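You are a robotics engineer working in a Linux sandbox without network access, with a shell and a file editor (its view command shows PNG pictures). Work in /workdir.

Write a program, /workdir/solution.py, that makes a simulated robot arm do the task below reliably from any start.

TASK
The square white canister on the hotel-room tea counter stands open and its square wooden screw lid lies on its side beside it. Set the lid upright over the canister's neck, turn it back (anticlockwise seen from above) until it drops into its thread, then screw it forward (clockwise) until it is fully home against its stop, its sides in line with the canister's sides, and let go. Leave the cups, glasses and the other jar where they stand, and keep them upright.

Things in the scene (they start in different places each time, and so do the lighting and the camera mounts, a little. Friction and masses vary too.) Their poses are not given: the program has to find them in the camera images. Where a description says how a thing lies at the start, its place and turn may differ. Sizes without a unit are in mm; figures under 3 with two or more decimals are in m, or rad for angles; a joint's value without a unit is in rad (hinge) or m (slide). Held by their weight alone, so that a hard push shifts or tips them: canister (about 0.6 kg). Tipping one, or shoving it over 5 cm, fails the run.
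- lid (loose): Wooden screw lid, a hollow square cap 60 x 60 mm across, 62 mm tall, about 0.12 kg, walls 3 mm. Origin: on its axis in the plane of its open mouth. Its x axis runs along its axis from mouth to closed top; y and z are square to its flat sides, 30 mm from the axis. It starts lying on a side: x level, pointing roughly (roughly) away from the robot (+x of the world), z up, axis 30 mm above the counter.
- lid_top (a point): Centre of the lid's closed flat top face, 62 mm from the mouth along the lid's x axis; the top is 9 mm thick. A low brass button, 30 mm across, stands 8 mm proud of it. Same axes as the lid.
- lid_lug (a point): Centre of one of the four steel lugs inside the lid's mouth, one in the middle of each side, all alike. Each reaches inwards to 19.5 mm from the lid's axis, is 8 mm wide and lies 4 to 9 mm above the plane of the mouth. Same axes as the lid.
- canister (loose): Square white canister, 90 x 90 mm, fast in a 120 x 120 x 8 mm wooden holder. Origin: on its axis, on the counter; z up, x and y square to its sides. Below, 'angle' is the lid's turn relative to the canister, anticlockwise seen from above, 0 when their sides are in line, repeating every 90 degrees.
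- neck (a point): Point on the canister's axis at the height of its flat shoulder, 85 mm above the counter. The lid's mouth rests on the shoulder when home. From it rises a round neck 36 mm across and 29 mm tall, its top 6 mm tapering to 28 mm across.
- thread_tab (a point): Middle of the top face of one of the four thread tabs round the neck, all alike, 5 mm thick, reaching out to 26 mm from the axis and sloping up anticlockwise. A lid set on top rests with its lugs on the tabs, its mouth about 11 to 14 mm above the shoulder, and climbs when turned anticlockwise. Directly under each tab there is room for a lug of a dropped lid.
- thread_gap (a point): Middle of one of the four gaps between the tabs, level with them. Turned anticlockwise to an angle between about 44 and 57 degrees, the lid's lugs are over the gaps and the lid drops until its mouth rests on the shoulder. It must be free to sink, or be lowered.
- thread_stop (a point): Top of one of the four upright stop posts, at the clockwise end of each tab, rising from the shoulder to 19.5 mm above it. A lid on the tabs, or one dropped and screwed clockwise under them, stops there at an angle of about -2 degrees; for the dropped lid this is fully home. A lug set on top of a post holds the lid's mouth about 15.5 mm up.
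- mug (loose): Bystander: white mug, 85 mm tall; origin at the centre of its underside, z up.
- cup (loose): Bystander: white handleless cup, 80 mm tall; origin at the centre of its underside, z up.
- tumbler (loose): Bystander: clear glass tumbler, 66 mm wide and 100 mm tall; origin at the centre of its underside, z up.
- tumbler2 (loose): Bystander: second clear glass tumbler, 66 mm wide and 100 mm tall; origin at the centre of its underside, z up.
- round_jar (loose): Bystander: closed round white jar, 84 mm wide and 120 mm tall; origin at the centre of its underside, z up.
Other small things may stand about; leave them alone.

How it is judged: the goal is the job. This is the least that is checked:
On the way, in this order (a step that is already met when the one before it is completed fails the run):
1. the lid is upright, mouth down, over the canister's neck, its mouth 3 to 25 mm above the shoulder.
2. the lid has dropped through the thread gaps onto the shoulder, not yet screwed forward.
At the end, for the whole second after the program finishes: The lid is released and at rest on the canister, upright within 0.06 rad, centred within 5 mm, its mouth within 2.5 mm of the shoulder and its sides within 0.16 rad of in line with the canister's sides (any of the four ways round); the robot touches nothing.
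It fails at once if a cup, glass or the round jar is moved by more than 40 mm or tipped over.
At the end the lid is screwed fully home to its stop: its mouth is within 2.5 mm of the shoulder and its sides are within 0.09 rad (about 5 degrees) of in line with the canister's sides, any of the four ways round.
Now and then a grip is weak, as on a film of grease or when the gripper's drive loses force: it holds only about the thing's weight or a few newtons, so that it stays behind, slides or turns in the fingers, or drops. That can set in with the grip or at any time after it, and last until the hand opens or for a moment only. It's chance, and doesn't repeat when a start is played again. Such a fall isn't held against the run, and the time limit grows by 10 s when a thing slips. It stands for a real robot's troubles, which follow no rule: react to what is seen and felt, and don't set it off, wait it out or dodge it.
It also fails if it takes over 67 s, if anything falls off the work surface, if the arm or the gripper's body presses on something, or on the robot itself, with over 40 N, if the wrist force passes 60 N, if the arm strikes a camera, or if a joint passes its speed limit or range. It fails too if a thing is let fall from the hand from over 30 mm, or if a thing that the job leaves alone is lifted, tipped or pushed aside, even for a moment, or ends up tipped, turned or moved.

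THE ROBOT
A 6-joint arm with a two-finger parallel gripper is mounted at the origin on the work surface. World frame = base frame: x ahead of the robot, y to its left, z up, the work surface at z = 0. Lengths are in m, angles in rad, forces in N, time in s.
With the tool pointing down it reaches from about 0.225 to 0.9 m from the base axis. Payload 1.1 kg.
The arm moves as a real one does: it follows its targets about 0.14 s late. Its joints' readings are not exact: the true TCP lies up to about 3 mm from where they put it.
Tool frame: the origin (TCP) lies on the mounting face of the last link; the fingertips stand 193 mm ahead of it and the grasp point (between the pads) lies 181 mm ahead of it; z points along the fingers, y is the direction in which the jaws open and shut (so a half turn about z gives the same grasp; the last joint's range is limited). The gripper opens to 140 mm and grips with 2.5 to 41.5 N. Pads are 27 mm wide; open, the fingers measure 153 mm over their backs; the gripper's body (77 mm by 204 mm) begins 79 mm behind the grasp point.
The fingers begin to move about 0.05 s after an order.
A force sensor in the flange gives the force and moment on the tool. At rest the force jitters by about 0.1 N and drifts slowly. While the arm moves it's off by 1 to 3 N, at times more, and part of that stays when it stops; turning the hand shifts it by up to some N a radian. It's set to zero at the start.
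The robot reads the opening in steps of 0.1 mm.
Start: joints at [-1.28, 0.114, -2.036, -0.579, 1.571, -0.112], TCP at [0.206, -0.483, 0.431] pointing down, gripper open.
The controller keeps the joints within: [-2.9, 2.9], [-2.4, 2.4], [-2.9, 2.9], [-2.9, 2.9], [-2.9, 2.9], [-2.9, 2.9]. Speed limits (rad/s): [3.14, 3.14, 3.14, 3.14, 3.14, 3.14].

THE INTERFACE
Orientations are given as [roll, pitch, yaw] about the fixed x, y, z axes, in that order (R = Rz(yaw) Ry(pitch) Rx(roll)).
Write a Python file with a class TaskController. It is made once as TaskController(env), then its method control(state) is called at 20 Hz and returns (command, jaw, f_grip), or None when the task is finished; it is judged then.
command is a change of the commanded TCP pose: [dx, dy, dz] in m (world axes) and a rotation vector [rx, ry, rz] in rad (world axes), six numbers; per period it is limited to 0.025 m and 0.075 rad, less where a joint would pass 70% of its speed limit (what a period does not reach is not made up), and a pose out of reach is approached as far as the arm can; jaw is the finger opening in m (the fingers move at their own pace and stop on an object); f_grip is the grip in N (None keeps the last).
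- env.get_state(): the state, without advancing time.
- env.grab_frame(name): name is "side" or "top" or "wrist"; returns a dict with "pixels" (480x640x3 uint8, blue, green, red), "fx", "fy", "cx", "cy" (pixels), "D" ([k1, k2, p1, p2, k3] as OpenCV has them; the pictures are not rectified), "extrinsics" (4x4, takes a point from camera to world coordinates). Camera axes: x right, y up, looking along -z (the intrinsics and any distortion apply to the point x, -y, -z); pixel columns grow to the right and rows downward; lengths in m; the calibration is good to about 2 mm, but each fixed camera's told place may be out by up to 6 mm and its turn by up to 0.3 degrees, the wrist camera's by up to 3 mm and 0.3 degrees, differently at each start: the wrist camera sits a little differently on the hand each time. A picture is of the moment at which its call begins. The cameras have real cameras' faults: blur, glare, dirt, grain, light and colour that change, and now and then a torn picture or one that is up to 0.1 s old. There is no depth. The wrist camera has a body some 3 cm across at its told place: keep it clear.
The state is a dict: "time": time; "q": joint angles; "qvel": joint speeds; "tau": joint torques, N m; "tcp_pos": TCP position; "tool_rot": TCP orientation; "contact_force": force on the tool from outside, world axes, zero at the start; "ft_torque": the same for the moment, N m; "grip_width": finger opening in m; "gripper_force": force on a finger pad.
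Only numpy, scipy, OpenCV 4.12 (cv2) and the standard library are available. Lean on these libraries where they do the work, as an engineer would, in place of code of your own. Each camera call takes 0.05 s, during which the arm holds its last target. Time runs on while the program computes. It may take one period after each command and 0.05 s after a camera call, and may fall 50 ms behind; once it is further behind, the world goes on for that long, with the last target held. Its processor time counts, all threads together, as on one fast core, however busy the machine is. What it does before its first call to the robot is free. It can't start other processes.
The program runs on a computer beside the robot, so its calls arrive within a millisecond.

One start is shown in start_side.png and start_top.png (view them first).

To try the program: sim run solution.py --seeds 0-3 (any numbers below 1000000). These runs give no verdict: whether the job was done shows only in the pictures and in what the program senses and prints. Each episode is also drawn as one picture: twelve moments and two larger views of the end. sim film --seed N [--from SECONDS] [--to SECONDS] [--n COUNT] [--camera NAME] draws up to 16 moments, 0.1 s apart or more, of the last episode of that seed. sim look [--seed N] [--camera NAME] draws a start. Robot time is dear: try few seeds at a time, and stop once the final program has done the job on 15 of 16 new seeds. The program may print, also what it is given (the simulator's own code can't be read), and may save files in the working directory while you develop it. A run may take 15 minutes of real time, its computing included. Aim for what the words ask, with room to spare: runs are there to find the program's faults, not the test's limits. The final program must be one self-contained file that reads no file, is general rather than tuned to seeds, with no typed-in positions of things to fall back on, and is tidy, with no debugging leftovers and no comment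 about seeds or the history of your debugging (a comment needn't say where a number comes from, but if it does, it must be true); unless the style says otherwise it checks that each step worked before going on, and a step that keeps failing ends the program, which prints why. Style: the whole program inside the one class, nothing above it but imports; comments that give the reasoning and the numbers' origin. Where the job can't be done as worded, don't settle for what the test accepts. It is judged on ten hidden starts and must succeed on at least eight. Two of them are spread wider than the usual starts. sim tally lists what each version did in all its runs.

View /workdir/start_side.png

View /workdir/start_top.png

```bash
cd /workdir; ls -la; sim --help; sim run --help; sim look --help; sim film --help; nproc; python3 -c "import cv2,scipy,numpy;print(cv2.__version__,scipy.__version__,numpy.__version__)"; python3 -c "import matplotlib"
```

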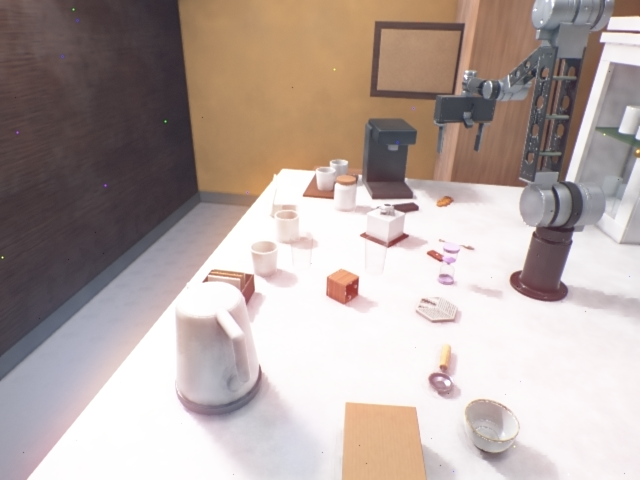

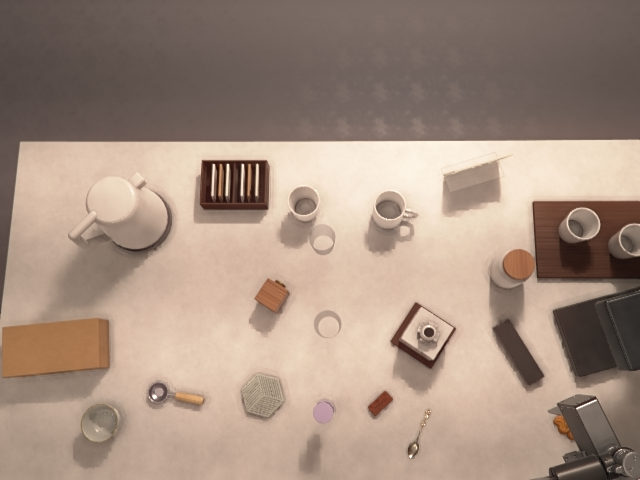

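```text
total 620
drwxr-xr-x  3 agent agent   4096 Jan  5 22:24 .
drwxr-xr-x 23 root  root    4096 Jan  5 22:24 ..
drwxr-xr-x  2 agent agent   4096 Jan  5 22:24 pics
-rw-r--r--  1 agent agent 307973 Jan  1  1970 start_side.png
-rw-r--r--  1 agent agent 308430 Jan  1  1970 start_top.png
usage: sim [-h] {run,look,film,tally} ...

positional arguments:
  {run,look,film,tally}

options:
  -h, --help            show this help message and exit
usage: sim run [-h] [--seeds SEEDS] [--film] program

positional arguments:
  program

options:
  -h, --help     show this help message and exit
  --seeds SEEDS
  --film
usage: sim look [-h] [--seed SEED] [--camera CAMERA]

options:
  -h, --help       show this help message and exit
  --seed SEED
  --camera CAMERA
usage: sim film [-h] [--seed SEED] [--from START] [--to STOP] [--n N]
                [--camera CAMERA]

options:
  -h, --help       show this help message and exit
  --seed SEED
  --from START
  --to STOP
  --n N
  --camera CAMERA
4
4.12.0 1.16.1 2.3.5
Traceback (most recent call last):
  File "<string>", line 1, in <module>
    import matplotlib
ModuleNotFoundError: No module named 'matplotlib'
```

```bash
cd /workdir; for s in 1 2 3 4 5 6 7 8 9 10 11 12; do sim look --seed $s --camera top; done; sim look --seed 1 --camera wrist; sim look --seed 1; ls pics; sim tally
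```

```text
picture: /workdir/pics/look_1.png
picture: /workdir/pics/look_2.png
picture: /workdir/pics/look_3.png
picture: /workdir/pics/look_4.png
picture: /workdir/pics/look_5.png
picture: /workdir/pics/look_6.png
picture: /workdir/pics/look_7.png
picture: /workdir/pics/look_8.png
picture: /workdir/pics/look_9.png
picture: /workdir/pics/look_10.png
picture: /workdir/pics/look_11.png
picture: /workdir/pics/look_12.png
picture: /workdir/pics/look_13.png
picture: /workdir/pics/look_14.png
look_1.png
look_10.png
look_11.png
look_12.png
look_13.png
look_14.png
look_2.png
look_3.png
look_4.png
look_5.png
look_6.png
look_7.png
look_8.png
look_9.png
no runs yet
```

```bash
cd /workdir; mkdir -p dev; cat > dev/mont.py <<'E'
import cv2,sys,numpy as np
out=sys.argv[1];n=int(sys.argv[2]);ims=[cv2.imread(f) for f in sys.argv[3:]]
while len(ims)%n: ims.append(ims[0]*0)
cv2.imwrite(out,np.vstack([np.hstack(ims[i:i+n]) for i in range(0,len(ims),n)]))
E
python3 dev/mont.py dev/m1.png 3 pics/look_{1..6}.png;python3 dev/mont.py dev/m2.png 3 pics/look_{7..12}.png
```

View /workdir/dev/m1.png

View /workdir/dev/m2.png

View /workdir/pics/look_13.png

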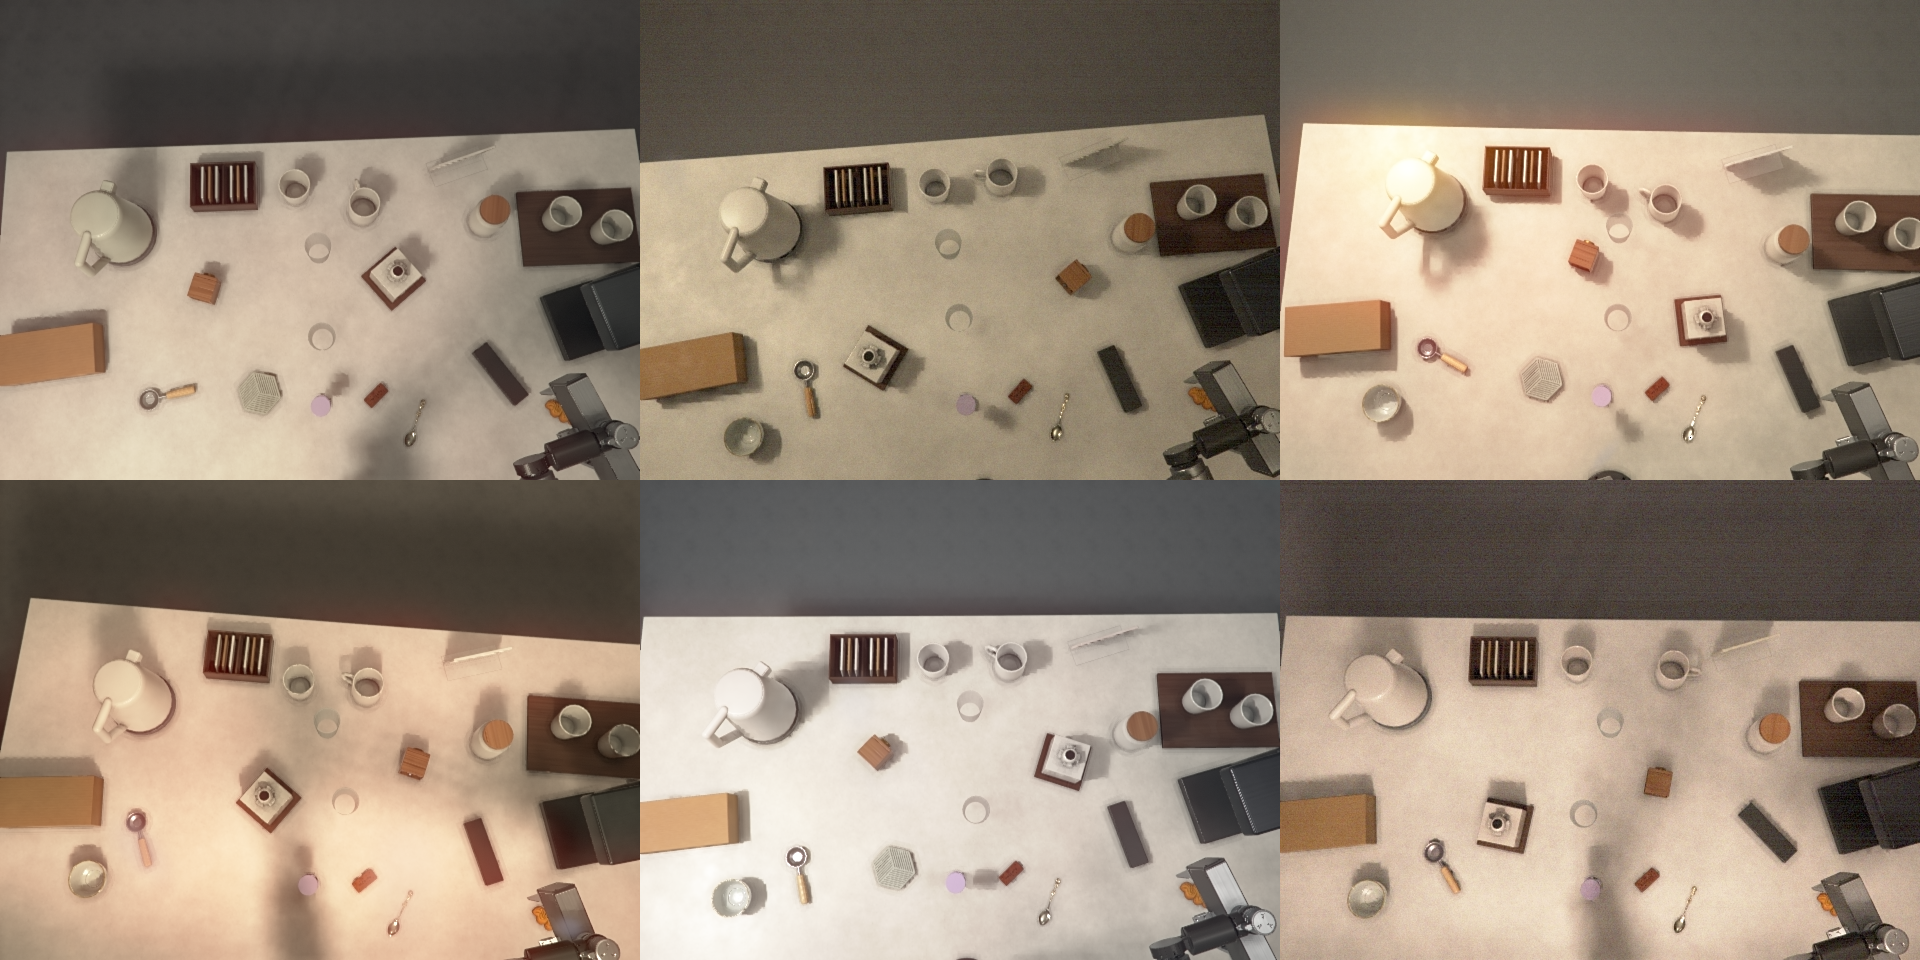

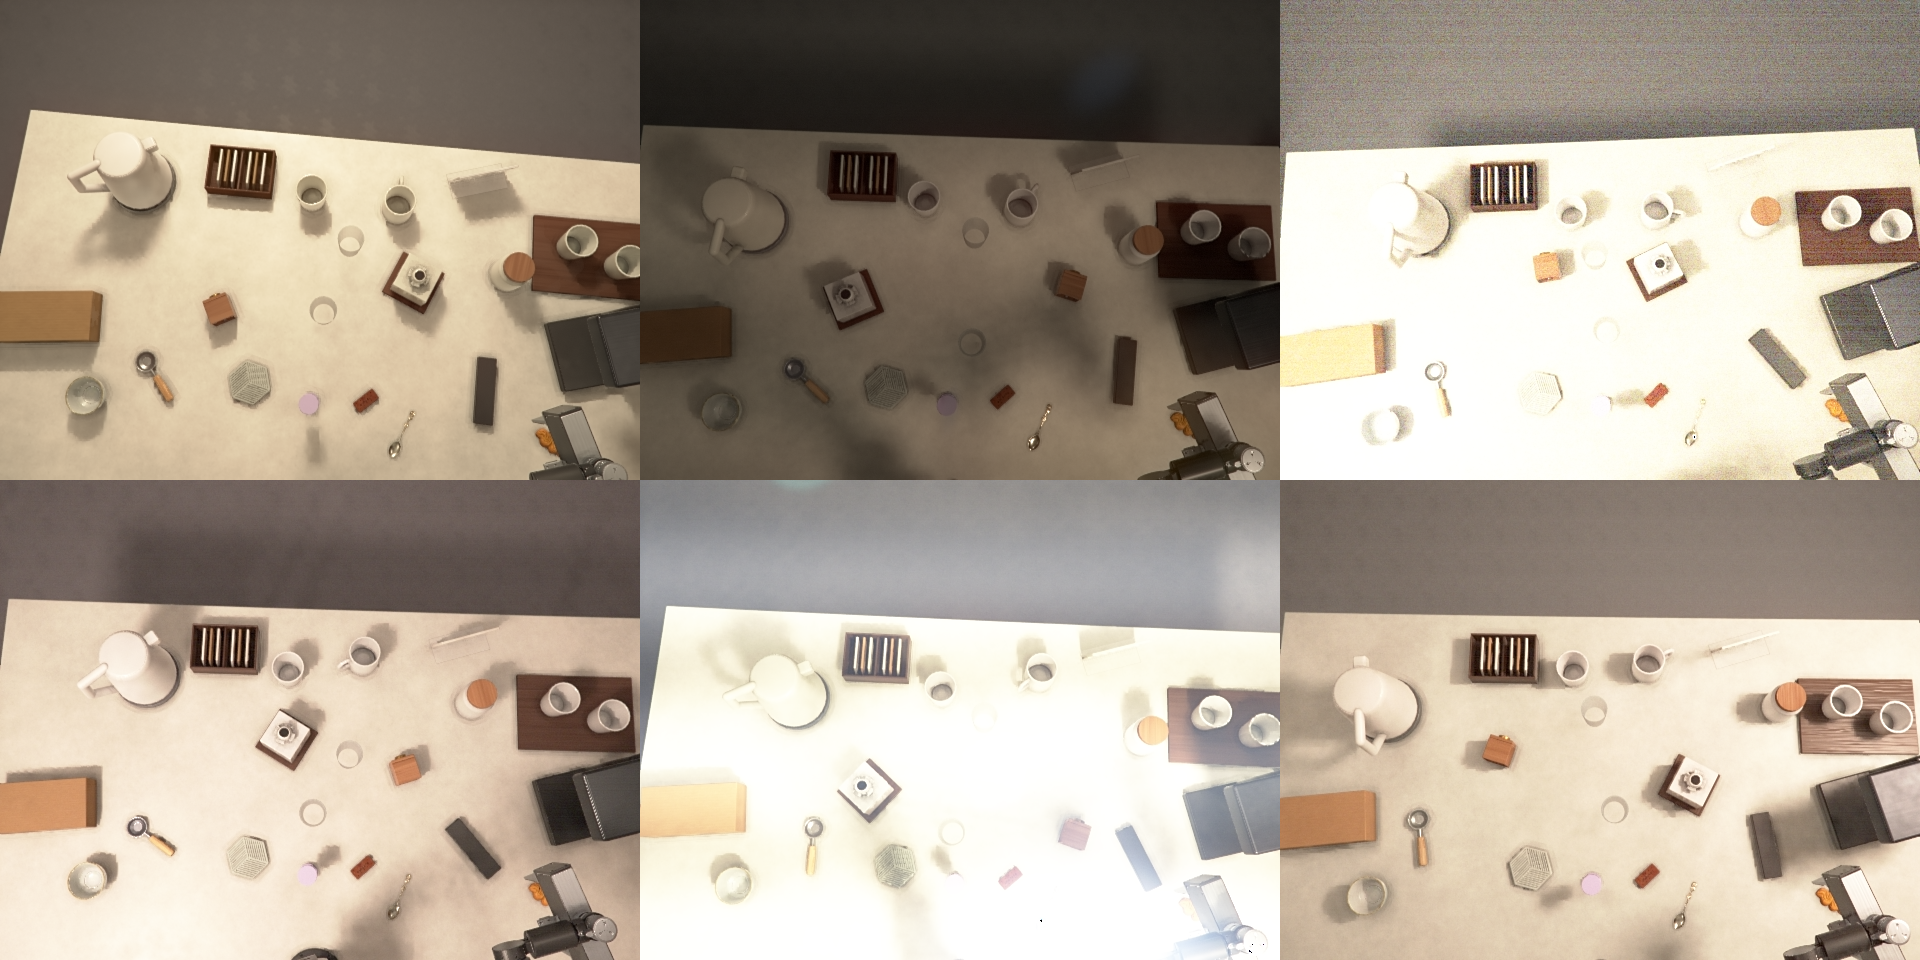

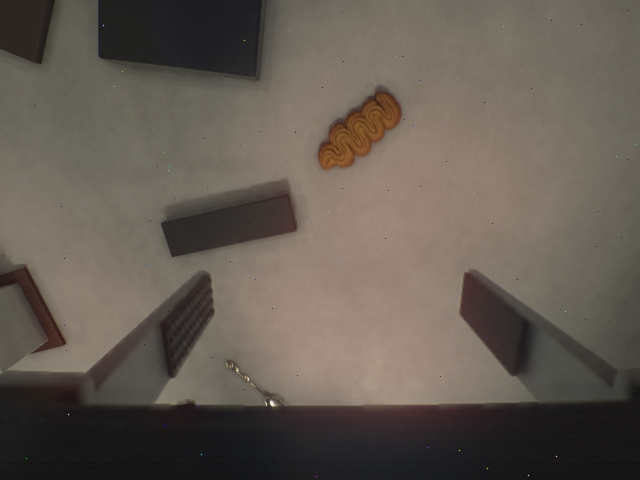

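```bash
cd /workdir; cat > dev/probe1.py <<'E'
import numpy as np, pickle
from scipy.spatial.transform import Rotation as Ro
class TaskController:
    def __init__(s,env):
        s.env=env; s.log=[]; s.fr=[]; s.g=s.run()
    def control(s,st):
        s.st=st; s.log.append(dict(st))
        try: return next(s.g)
        except StopIteration:
            pickle.dump((s.log,s.fr),open('dev/p1.pkl','wb')); return None
    def grab(s,*ns):
        for n in ns: s.fr.append((n,s.env.get_state(),s.env.grab_frame(n)))
    def go(s,p,R,T):
        n=int(T*20); dp=np.array(p)-s.p; dr=(R*s.R.inv()).as_rotvec(); u=np.linspace(0,1,n+1); u=u*u*(3-2*u)
        for d in np.diff(u): yield np.r_[dp*d,dr*d],s.j,None
        s.p=np.array(p); s.R=R
        for i in range(10): yield np.zeros(6),s.j,None
        print(s.p,np.round(s.st['tcp_pos'],4),np.round(s.st['q'],3),np.round(s.st['contact_force'],2),np.round(s.st['ft_torque'],3))
    def run(s):
        s.j=.14; s.p=np.array(s.st['tcp_pos']); s.R=Ro.from_euler('xyz',s.st['tool_rot']); print(s.st); print(s.R.as_matrix())
        s.grab('top','side','wrist')
        for n,_,f in s.fr: print(n,{k:v for k,v in f.items() if k!='pixels'})
        Z=lambda a:Ro.from_rotvec([0,0,a])
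        R0=Z(1.2)*s.R
        yield from s.go([.5,-.15,.42],R0,2); s.grab('top','side','wrist')
        yield from s.go([.55,.2,.38],Ro.from_rotvec([0.3,.3,0])*Z(.5)*R0,1.5); s.grab('top','side','wrist')
        s.j=.06
        yield from s.go([.4,0,.33],Ro.from_rotvec([0,-1.1,0])*R0,2); s.grab('top','side','wrist')
E
sim run dev/probe1.py --seeds 1; ls pics dev
```

```text
seed 1: ran (8.9 s)
  peaks (forces smoothed over 0.04 s; joint_speed as a share of its limit): {'wrist_N': 0.76, 'joint_speed': 0.55}
  printed:
    {'time': 0.0, 'q': array([-1.27999949,  0.11447719, -2.03573165, -0.57776163,  1.57080044,
           -0.11199846]), 'qvel': array([-4.29128525e-04,  4.92538103e-04, -1.85194864e-03,  2.03373121e-05,
            2.32528151e-03,  1.71584694e-03]), 'tau': array([ 3.45097867e-03, -1.27584701e+01,  1.11425598e+01, -2.14282311e+00,
            4.49339286e-03,  4.15929129e-03]), 'tcp_pos': array([ 0.2058217 , -0.4830578 ,  0.43076106]), 'tool_rot': array([-3.14140406e+00,  1.64007781e-03, -1.16800088e+00]), 'contact_force': array([0., 0., 0.]), 'ft_torque': array([0.00474144, 0.00316078, 0.00178663]), 'gripper_force': 0.0, 'grip_width': 0.13969499999999999}
    [[ 3.91991070e-01 -9.19968902e-01 -4.69393136e-04]
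     [-9.19967560e-01 -3.91991305e-01  1.58274812e-03]
     [-1.64007708e-03 -1.88596669e-04 -9.99998637e-01]]
    top {'fx': 600.9, 'fy': 600.9, 'cx': 331.6, 'cy': 251.7, 'D': array([0.0297, 0.    , 0.    , 0.    , 0.    ]), 'extrinsics': array([[-0.03661014,  0.97801134, -0.20531321,  0.31066008],
           [-0.99928549, -0.03775848, -0.00167669, -0.0084716 ],
           [-0.00939214,  0.20510513,  0.97869488,  1.53599787],
           [ 0.        ,  0.        ,  0.        ,  1.        ]])}
    side {'fx': 435.06, 'fy': 434.46, 'cx': 317.55, 'cy': 239.66, 'D': array([-0.05533,  0.06123, -0.00026,  0.00124, -0.02078]), 'extrinsics': array([[-0.99023325,  0.04245917, -0.13279804,  0.45041693],
           [-0.13795871, -0.43597633,  0.88932111,  1.09935195],
           [-0.02013696,  0.89895598,  0.43757587,  0.63209277],
           [ 0.        ,  0.        ,  0.        ,  1.        ]])}
    wrist {'fx': 333.73333333333335, 'fy': 338.46666666666664, 'cx': 319.5, 'cy': 239.5, 'D': array([-0.0428, -0.001 ,  0.    ,  0.    ,  0.    ]), 'extrinsics': array([[-9.19805038e-01,  3.78897662e-01,  1.01957119e-01,
             2.46312681e-01],
           [-3.92375505e-01, -8.87948621e-01, -2.39976476e-01,
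            -5.47616385e-01],
           [-3.93842388e-04, -2.60737048e-01,  9.65409777e-01,
             4.12286765e-01],
           [ 0.00000000e+00,  0.00000000e+00,  0.00000000e+00,
             1.00000000e+00]])}
    [ 0.5  -0.15  0.42] [ 0.4997 -0.1503  0.4206] [-0.405  0.122 -2.06  -0.611  1.571 -0.436] [ 0.98  4.76 -0.1 ] [ 0.045 -0.012  0.077]
    [0.55 0.2  0.38] [0.55   0.1996 0.3807] [ 0.224  0.287 -1.873 -0.353  1.927 -0.35 ] [ 1.36  4.65 -0.37] [-0.153 -0.226  0.062]
    [0.4  0.   0.33] [4.001e-01 3.000e-04 3.308e-01] [-0.161  0.656 -2.426 -2.606  1.715 -0.106] [-3.13  4.11  1.63] [-0.043  0.586  0.033]
seed 1 drawn, picture: /workdir/pics/film_1_1.png
1 run
dev:
m1.png
m2.png
mont.py
p1.pkl
probe1.py

pics:
film_1_1.png
look_1.png
look_10.png
look_11.png
look_12.png
look_13.png
look_14.png
look_2.png
look_3.png
look_4.png
look_5.png
look_6.png
look_7.png
look_8.png
look_9.png
```

```bash
cd /workdir; cat > dev/a1.py <<'E'
import numpy as np,pickle,cv2
from scipy.spatial.transform import Rotation as Ro
np.set_printoptions(precision=4,suppress=True,linewidth=160)
log,fr=pickle.load(open('dev/p1.pkl','rb'))
ims=[f['pixels'] for _,_,f in fr[3:]]
cv2.imwrite('dev/m.png',np.vstack([np.hstack(ims[i:i+3]) for i in (0,3,6)]))
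for n,st,f in fr:
    if n=='wrist':
        T=np.eye(4);T[:3,:3]=Ro.from_euler('xyz',st['tool_rot']).as_matrix();T[:3,3]=st['tcp_pos'];print(np.linalg.inv(T)@f['extrinsics'])
Q=np.array([s['q'] for s in log]);P=np.array([s['tcp_pos'] for s in log]);R=Ro.from_euler('xyz',[s['tool_rot'] for s in log])
import itertools
best=[]
for sg in itertools.product([1,-1],repeat=5):
  for ax5 in 'xz':
   for ax6 in 'xyz':
    Rs=[Ro.from_euler('z',Q[:,0])]
    for a,s,i in zip('yyy'+ax5+ax6,sg,range(1,6)): Rs.append(Rs[-1]*Ro.from_euler(a,s*Q[:,i]))
    E=Rs[-1].inv()*R; best.append(((E*E.mean().inv()).magnitude().mean(),sg,ax5,ax6,E.mean().as_matrix(),Rs))
best.sort(key=lambda b:b[0])
for b in best[:3]:print(b[:5])
Rs=best[0][5]
A=np.concatenate([r.as_matrix() for r in Rs],2).reshape(-1,18)
x=np.linalg.lstsq(A,P.ravel(),rcond=1e-6)[0];print(x.reshape(6,3),np.abs(A@x-P.ravel()).max())
for s in log[::3]:print(round(s['time'],2),s['tcp_pos'],s['contact_force'],s['ft_torque'],round(s['grip_width'],4))
E
python3 dev/a1.py
```

View /workdir/dev/m.png

```text
[[ 0.0004  0.9658  0.2592  0.0753]
 [ 1.     -0.0005  0.0001 -0.0119]
 [ 0.0002  0.2592 -0.9658  0.0184]
 [ 0.      0.      0.      1.    ]]
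[[ 0.0004  0.9658  0.2592  0.0753]
 [ 1.     -0.0005  0.0001 -0.0119]
 [ 0.0002  0.2592 -0.9658  0.0184]
 [ 0.      0.      0.      1.    ]]
[[ 0.0004  0.9658  0.2592  0.0753]
 [ 1.     -0.0005  0.0001 -0.0119]
 [ 0.0002  0.2592 -0.9658  0.0184]
 [ 0.      0.      0.      1.    ]]
[[ 0.0004  0.9658  0.2592  0.0753]
 [ 1.     -0.0005  0.0001 -0.0119]
 [ 0.0002  0.2592 -0.9658  0.0184]
 [ 0.      0.      0.      1.    ]]
(np.float64(6.963656871545441e-16), (1, -1, 1, 1, -1), 'z', 'y', array([[-0., -1., -0.],
       [-0.,  0., -1.],
       [ 1., -0., -0.]]))
(np.float64(0.14768219372222507), (1, -1, 1, 1, -1), 'z', 'z', array([[ 0.2665, -0.9225, -0.2794],
       [-0.0843,  0.2665, -0.9602],
       [ 0.9602,  0.2794, -0.0067]]))
(np.float64(0.1476821937222251), (1, -1, 1, 1, -1), 'z', 'x', array([[ 0.2794, -0.9602, -0.0067],
       [ 0.2665,  0.0843, -0.9602],
       [ 0.9225,  0.2665,  0.2794]]))
[[ 0.      0.0147  0.2455]
 [ 0.      0.0147  0.4367]
 [ 0.      0.0147  0.3802]
 [-0.      0.0147  0.0769]
 [ 0.     -0.0201  0.0769]
 [-0.     -0.0201 -0.    ]] 8.881784197001252e-16
0.0 [ 0.2058 -0.4831  0.4308] [0. 0. 0.] [0.0047 0.0032 0.0018] 0.1397
0.3 [ 0.2062 -0.4829  0.4309] [-0.3734 -0.0182 -0.0065] [-0.0194  0.0264  0.0058] 0.1397
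0.45 [ 0.2122 -0.4763  0.431 ] [-0.8517  0.0097  0.5031] [-0.0312  0.0195 -0.0013] 0.1397
0.6 [ 0.2263 -0.46    0.4305] [ 0.1071  0.3657 -0.3284] [-0.0105  0.0186  0.0065] 0.1397
0.75 [ 0.2472 -0.4365  0.4299] [ 0.5815  1.2265 -2.7314] [-0.0105  0.0159  0.0135] 0.1397
0.9 [ 0.2731 -0.4073  0.4291] [0.4626 1.3234 0.2278] [-0.0103  0.0026  0.0209] 0.1397
1.05 [ 0.3028 -0.3737  0.4281] [-0.7232  0.4694  1.4795] [0.0072 0.001  0.0186] 0.1397
1.2 [ 0.3348 -0.3375  0.427 ] [ 1.0392  1.5705 -0.7018] [ 0.0093 -0.016   0.0276] 0.1397
1.35 [ 0.3674 -0.3001  0.4262] [1.1079 1.8343 1.0426] [ 0.015  -0.0212  0.0336] 0.1397
1.5 [ 0.399  -0.2631  0.4244] [ 1.3162  2.4962 -0.5772] [ 0.0368 -0.024   0.0452] 0.1397
1.65 [ 0.4289 -0.2291  0.4233] [ 0.4008  5.1936 -0.6322] [ 0.0405 -0.024   0.0501] 0.1397
1.8 [ 0.4552 -0.199   0.4223] [0.2827 4.9114 1.4442] [ 0.0589 -0.0318  0.0529] 0.1397
1.95 [ 0.4765 -0.1747  0.4214] [ 3.0983  4.9828 -0.6631] [ 0.0606 -0.0415  0.0714] 0.1397
2.1 [ 0.4914 -0.158   0.421 ] [ 1.6675  4.5875 -0.3121] [ 0.0715 -0.0341  0.0695] 0.1397
2.25 [ 0.4984 -0.1509  0.4207] [ 2.5034  4.7442 -0.2105] [ 0.0639 -0.0377  0.0733] 0.1397
2.4 [ 0.4995 -0.1501  0.4206] [1.08   4.3888 0.0806] [ 0.0379 -0.0148  0.0784] 0.1397
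2.55 [ 0.4997 -0.1502  0.4207] [ 1.0236  4.5662 -0.246 ] [ 0.0392 -0.011   0.0797] 0.1397
2.85 [ 0.4999 -0.15    0.4205] [ 1.1859  4.6151 -0.1655] [ 0.0368 -0.0036  0.0822] 0.1397
3.0 [ 0.5008 -0.1465  0.4199] [ 0.3066  2.9199 -0.148 ] [-0.0276 -0.0125  0.0648] 0.1397
3.15 [ 0.5038 -0.1288  0.4181] [1.9611 3.5687 0.7806] [-0.0269 -0.021   0.0752] 0.1397
3.3 [ 0.5084 -0.0964  0.4146] [ 1.1153  4.0754 -0.759 ] [-0.042  -0.0437  0.068 ] 0.1397
3.45 [ 0.5138 -0.0534  0.4095] [1.3143 4.2925 1.2681] [-0.0423 -0.0635  0.0739] 0.1397
3.6 [ 0.5208 -0.004   0.4042] [ 1.4926  3.4647 -2.6127] [-0.0656 -0.0952  0.0594] 0.1397
3.75 [0.5282 0.0478 0.3983] [ 4.3002  4.9647 -0.5906] [-0.0755 -0.1224  0.0723] 0.1397
3.9 [0.5352 0.0979 0.3925] [-0.1724  4.8775 -1.2398] [-0.0848 -0.1666  0.0586] 0.1397
4.05 [0.5413 0.142  0.3873] [1.7927 6.4099 0.2144] [-0.0895 -0.1892  0.0489] 0.1397
4.2 [0.5459 0.1761 0.3832] [ 1.0512  4.2491 -0.2799] [-0.0936 -0.2095  0.0455] 0.1397
4.35 [0.5487 0.1953 0.3809] [ 1.242   5.5224 -0.0683] [-0.092  -0.2182  0.0523] 0.1397
4.5 [0.5496 0.1995 0.3805] [ 1.464   4.4282 -0.0643] [-0.1434 -0.2197  0.0449] 0.1397
4.65 [0.5498 0.1996 0.3808] [ 1.2447  3.8909 -0.3587] [-0.1535 -0.2239  0.0557] 0.1397
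4.8 [0.55   0.1996 0.3807] [ 1.3604  4.6467 -0.3661] [-0.1529 -0.2263  0.0621] 0.1397
5.1 [0.55   0.1999 0.3807] [ 1.4361  4.9165 -0.1881] [-0.1427 -0.2188  0.0541] 0.1262
5.25 [0.547  0.1969 0.3792] [ 1.0324  6.1823 -1.1354] [-0.1233 -0.2149  0.0664] 0.0945
5.4 [0.54   0.1877 0.3769] [ 0.8126  4.3414 -0.1074] [-0.135  -0.1692  0.062 ] 0.0646
5.55 [0.5297 0.1737 0.3734] [2.1262 4.773  1.0651] [-0.1501 -0.1006  0.075 ] 0.0602
5.7 [0.5167 0.156  0.3694] [-0.1736  4.2545 -0.2256] [-0.1645 -0.0113  0.0687] 0.06
5.85 [0.5016 0.1358 0.3651] [0.0005 4.5432 0.5838] [-0.1749  0.0953  0.073 ] 0.06
6.0 [0.4854 0.1139 0.3595] [-1.7517  2.8485  1.9486] [-0.1714  0.1986  0.0775] 0.06
6.15 [0.4688 0.0915 0.3538] [-0.0966  5.1875  1.2546] [-0.1631  0.2961  0.084 ] 0.06
6.3 [0.4525 0.0695 0.3482] [-0.5464  4.3569  0.5166] [-0.1484  0.3898  0.0766] 0.06
6.45 [0.4372 0.049  0.3429] [-0.673   4.1202  0.6155] [-0.1248  0.4627  0.0617] 0.06
6.6 [0.4236 0.0309 0.3382] [-2.2702  4.4462  0.5825] [-0.0977  0.5241  0.0511] 0.06
6.75 [0.4126 0.0163 0.3344] [-1.9653  4.0322  1.9937] [-0.0784  0.5582  0.0319] 0.06
6.9 [0.4049 0.0062 0.3317] [-2.6026  4.0118  0.7051] [-0.0614  0.5831  0.0215] 0.06
7.05 [0.4012 0.0016 0.3304] [-1.9539  3.9082  0.7339] [-0.0505  0.6106  0.0293] 0.06
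7.2 [0.4003 0.0007 0.3307] [-3.3627  4.0714  1.2813] [-0.0381  0.5824  0.0357] 0.06
7.35 [0.4001 0.0004 0.3309] [-3.4652  3.8209  1.497 ] [-0.0369  0.5822  0.0337] 0.06
```

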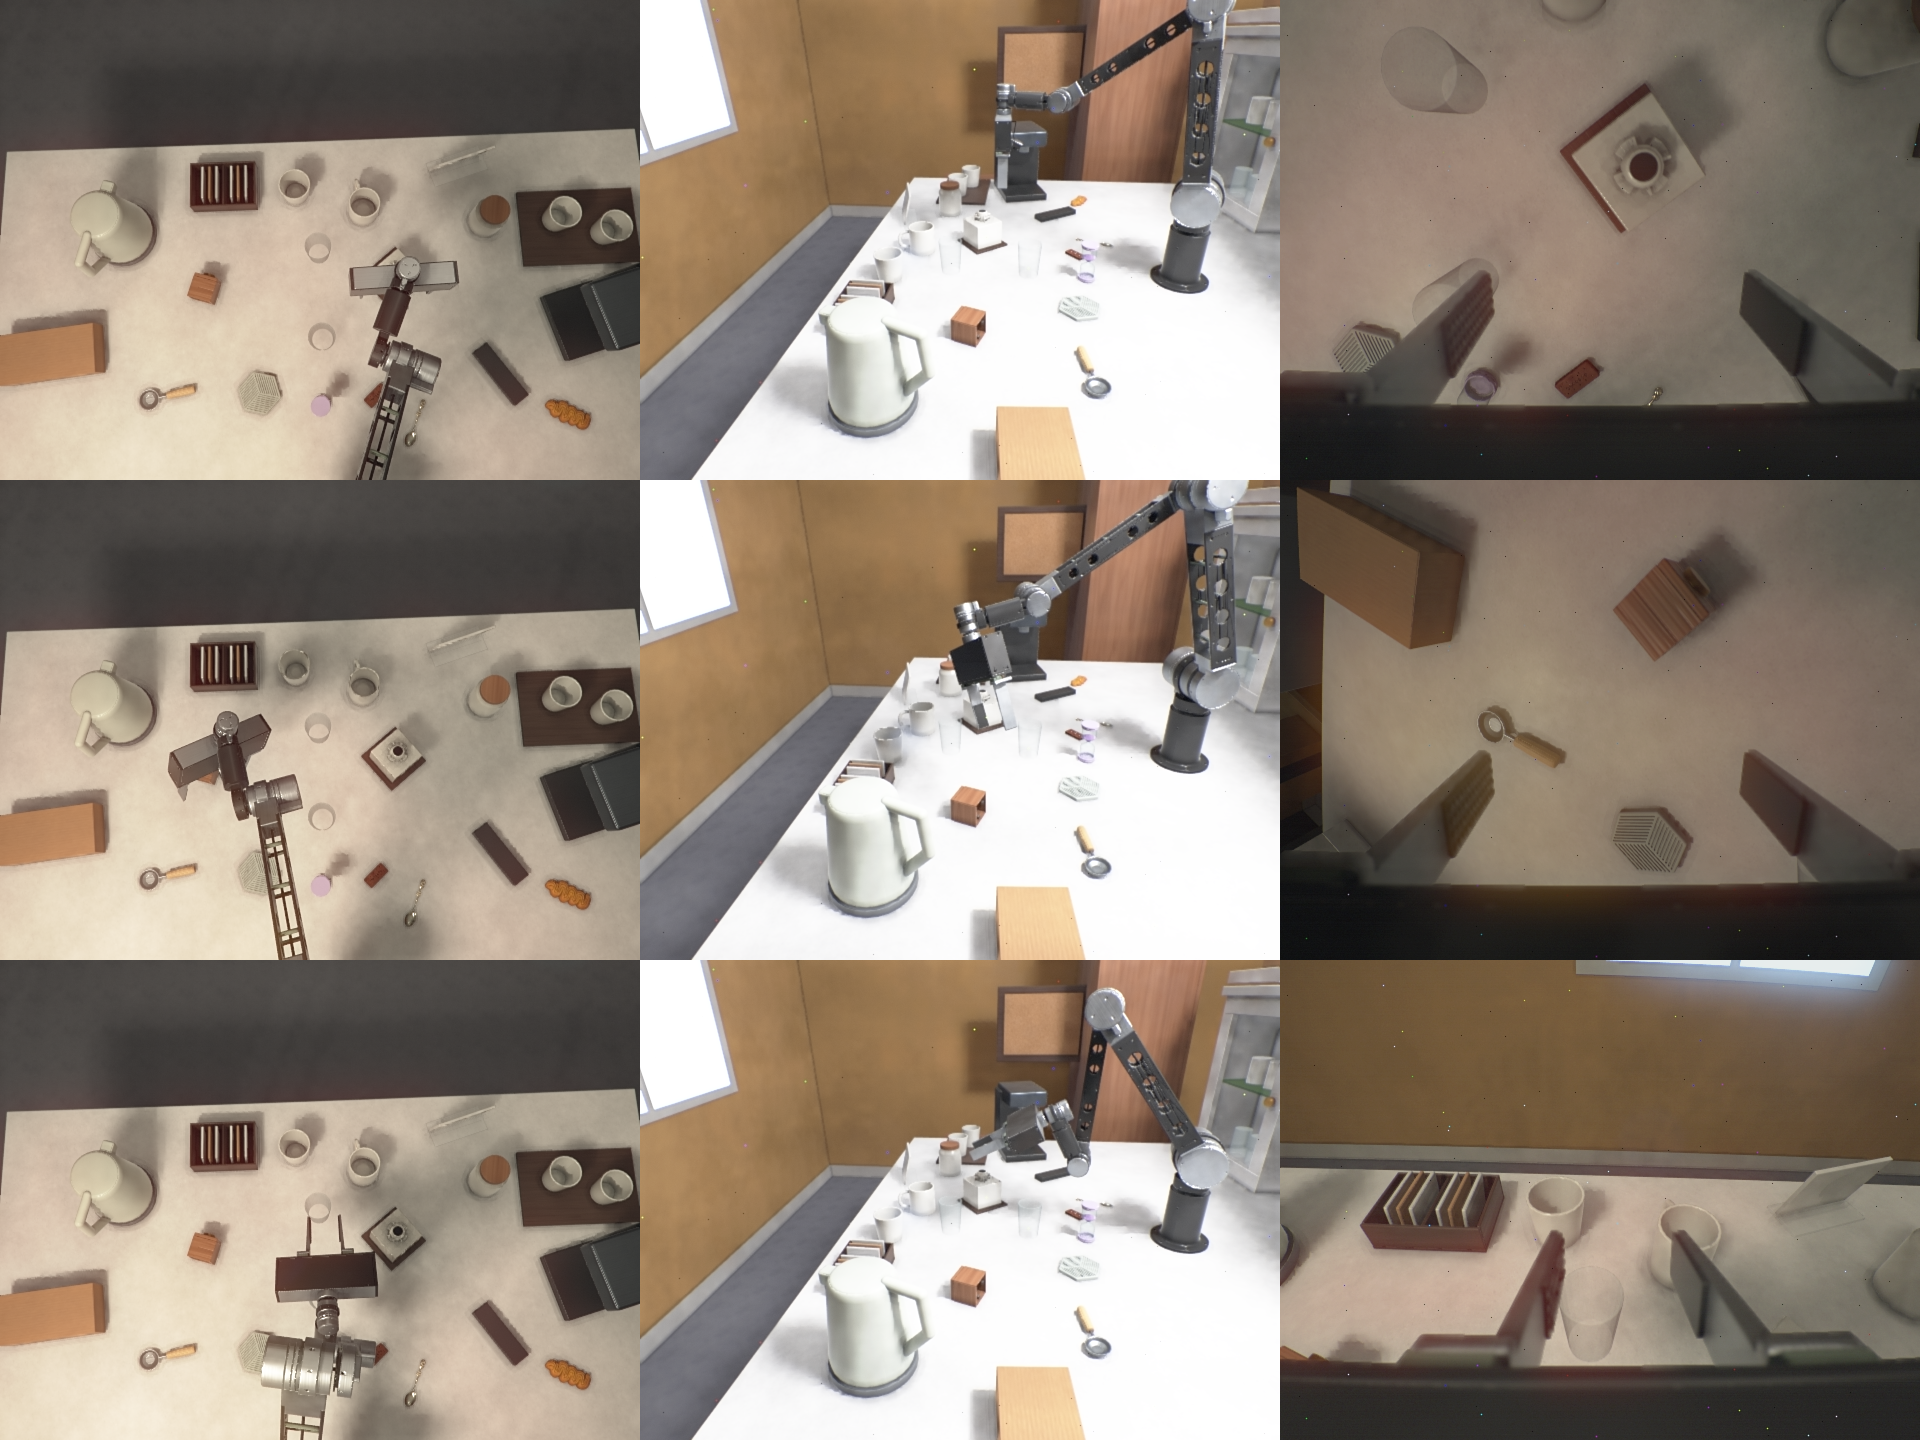

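```bash
cd /workdir; cat > dev/a2.py <<'E'
import numpy as np,pickle,cv2,itertools
from scipy.spatial.transform import Rotation as Ro
log,fr=pickle.load(open('dev/p1.pkl','rb'))
def proj(f,P):
    E=f['extrinsics'];c=(P-E[:3,3])@E[:3,:3]*[1,-1,-1]
    return cv2.projectPoints(c,np.zeros(3),np.zeros(3),np.array([[f['fx'],0,f['cx']],[0,f['fy'],f['cy']],[0,0,1]]),f['D'])[0][:,0]
def crop(f,c,h,segs=[]):
    k=640/(2*h);M=np.array([[k,0,320-k*c[0]],[0,k,320-k*c[1]]]);im=cv2.warpAffine(f['pixels'],M,(640,640),flags=cv2.INTER_CUBIC)
    for s in segs:
        a,b=(proj(f,s)*k+M[:,2]).astype(int);cv2.line(im,a,b,(0,255,0),1)
    return im
o=[]
for i in (4,10,9,1):
    n,st,f=fr[i];R=Ro.from_euler('xyz',st['tool_rot']);C=np.array(list(itertools.product([-.0385,.0385],[-.102,.102],[0,.102])))
    segs=[R.apply([a,b])+st['tcp_pos'] for a,b in itertools.combinations(C,2) if (a!=b).sum()==1]+[R.apply([[0,0,0],[0,0,.193]])+st['tcp_pos']]
    o.append(crop(f,proj(f,R.apply([[0,0,.07]])+st['tcp_pos'])[0],70,segs))
o.append(crop(fr[5][2],(355,160),90));o.append(crop(fr[8][2],(385,130),70))
cv2.imwrite('dev/m.png',np.vstack([np.hstack(o[:3]),np.hstack(o[3:])]))
E
python3 dev/a2.py; sed -i 's/precision=4/precision=6/' dev/a1.py; python3 dev/a1.py | sed -n 26,31p
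```

View /workdir/dev/m.png

```text
[[ 0.        0.01467   0.2455  ]
 [ 0.        0.01467   0.43675 ]
 [ 0.        0.01467   0.38019 ]
 [-0.        0.01467   0.076915]
 [ 0.       -0.020105  0.076915]
 [-0.       -0.020105 -0.      ]] 8.881784197001252e-16
```

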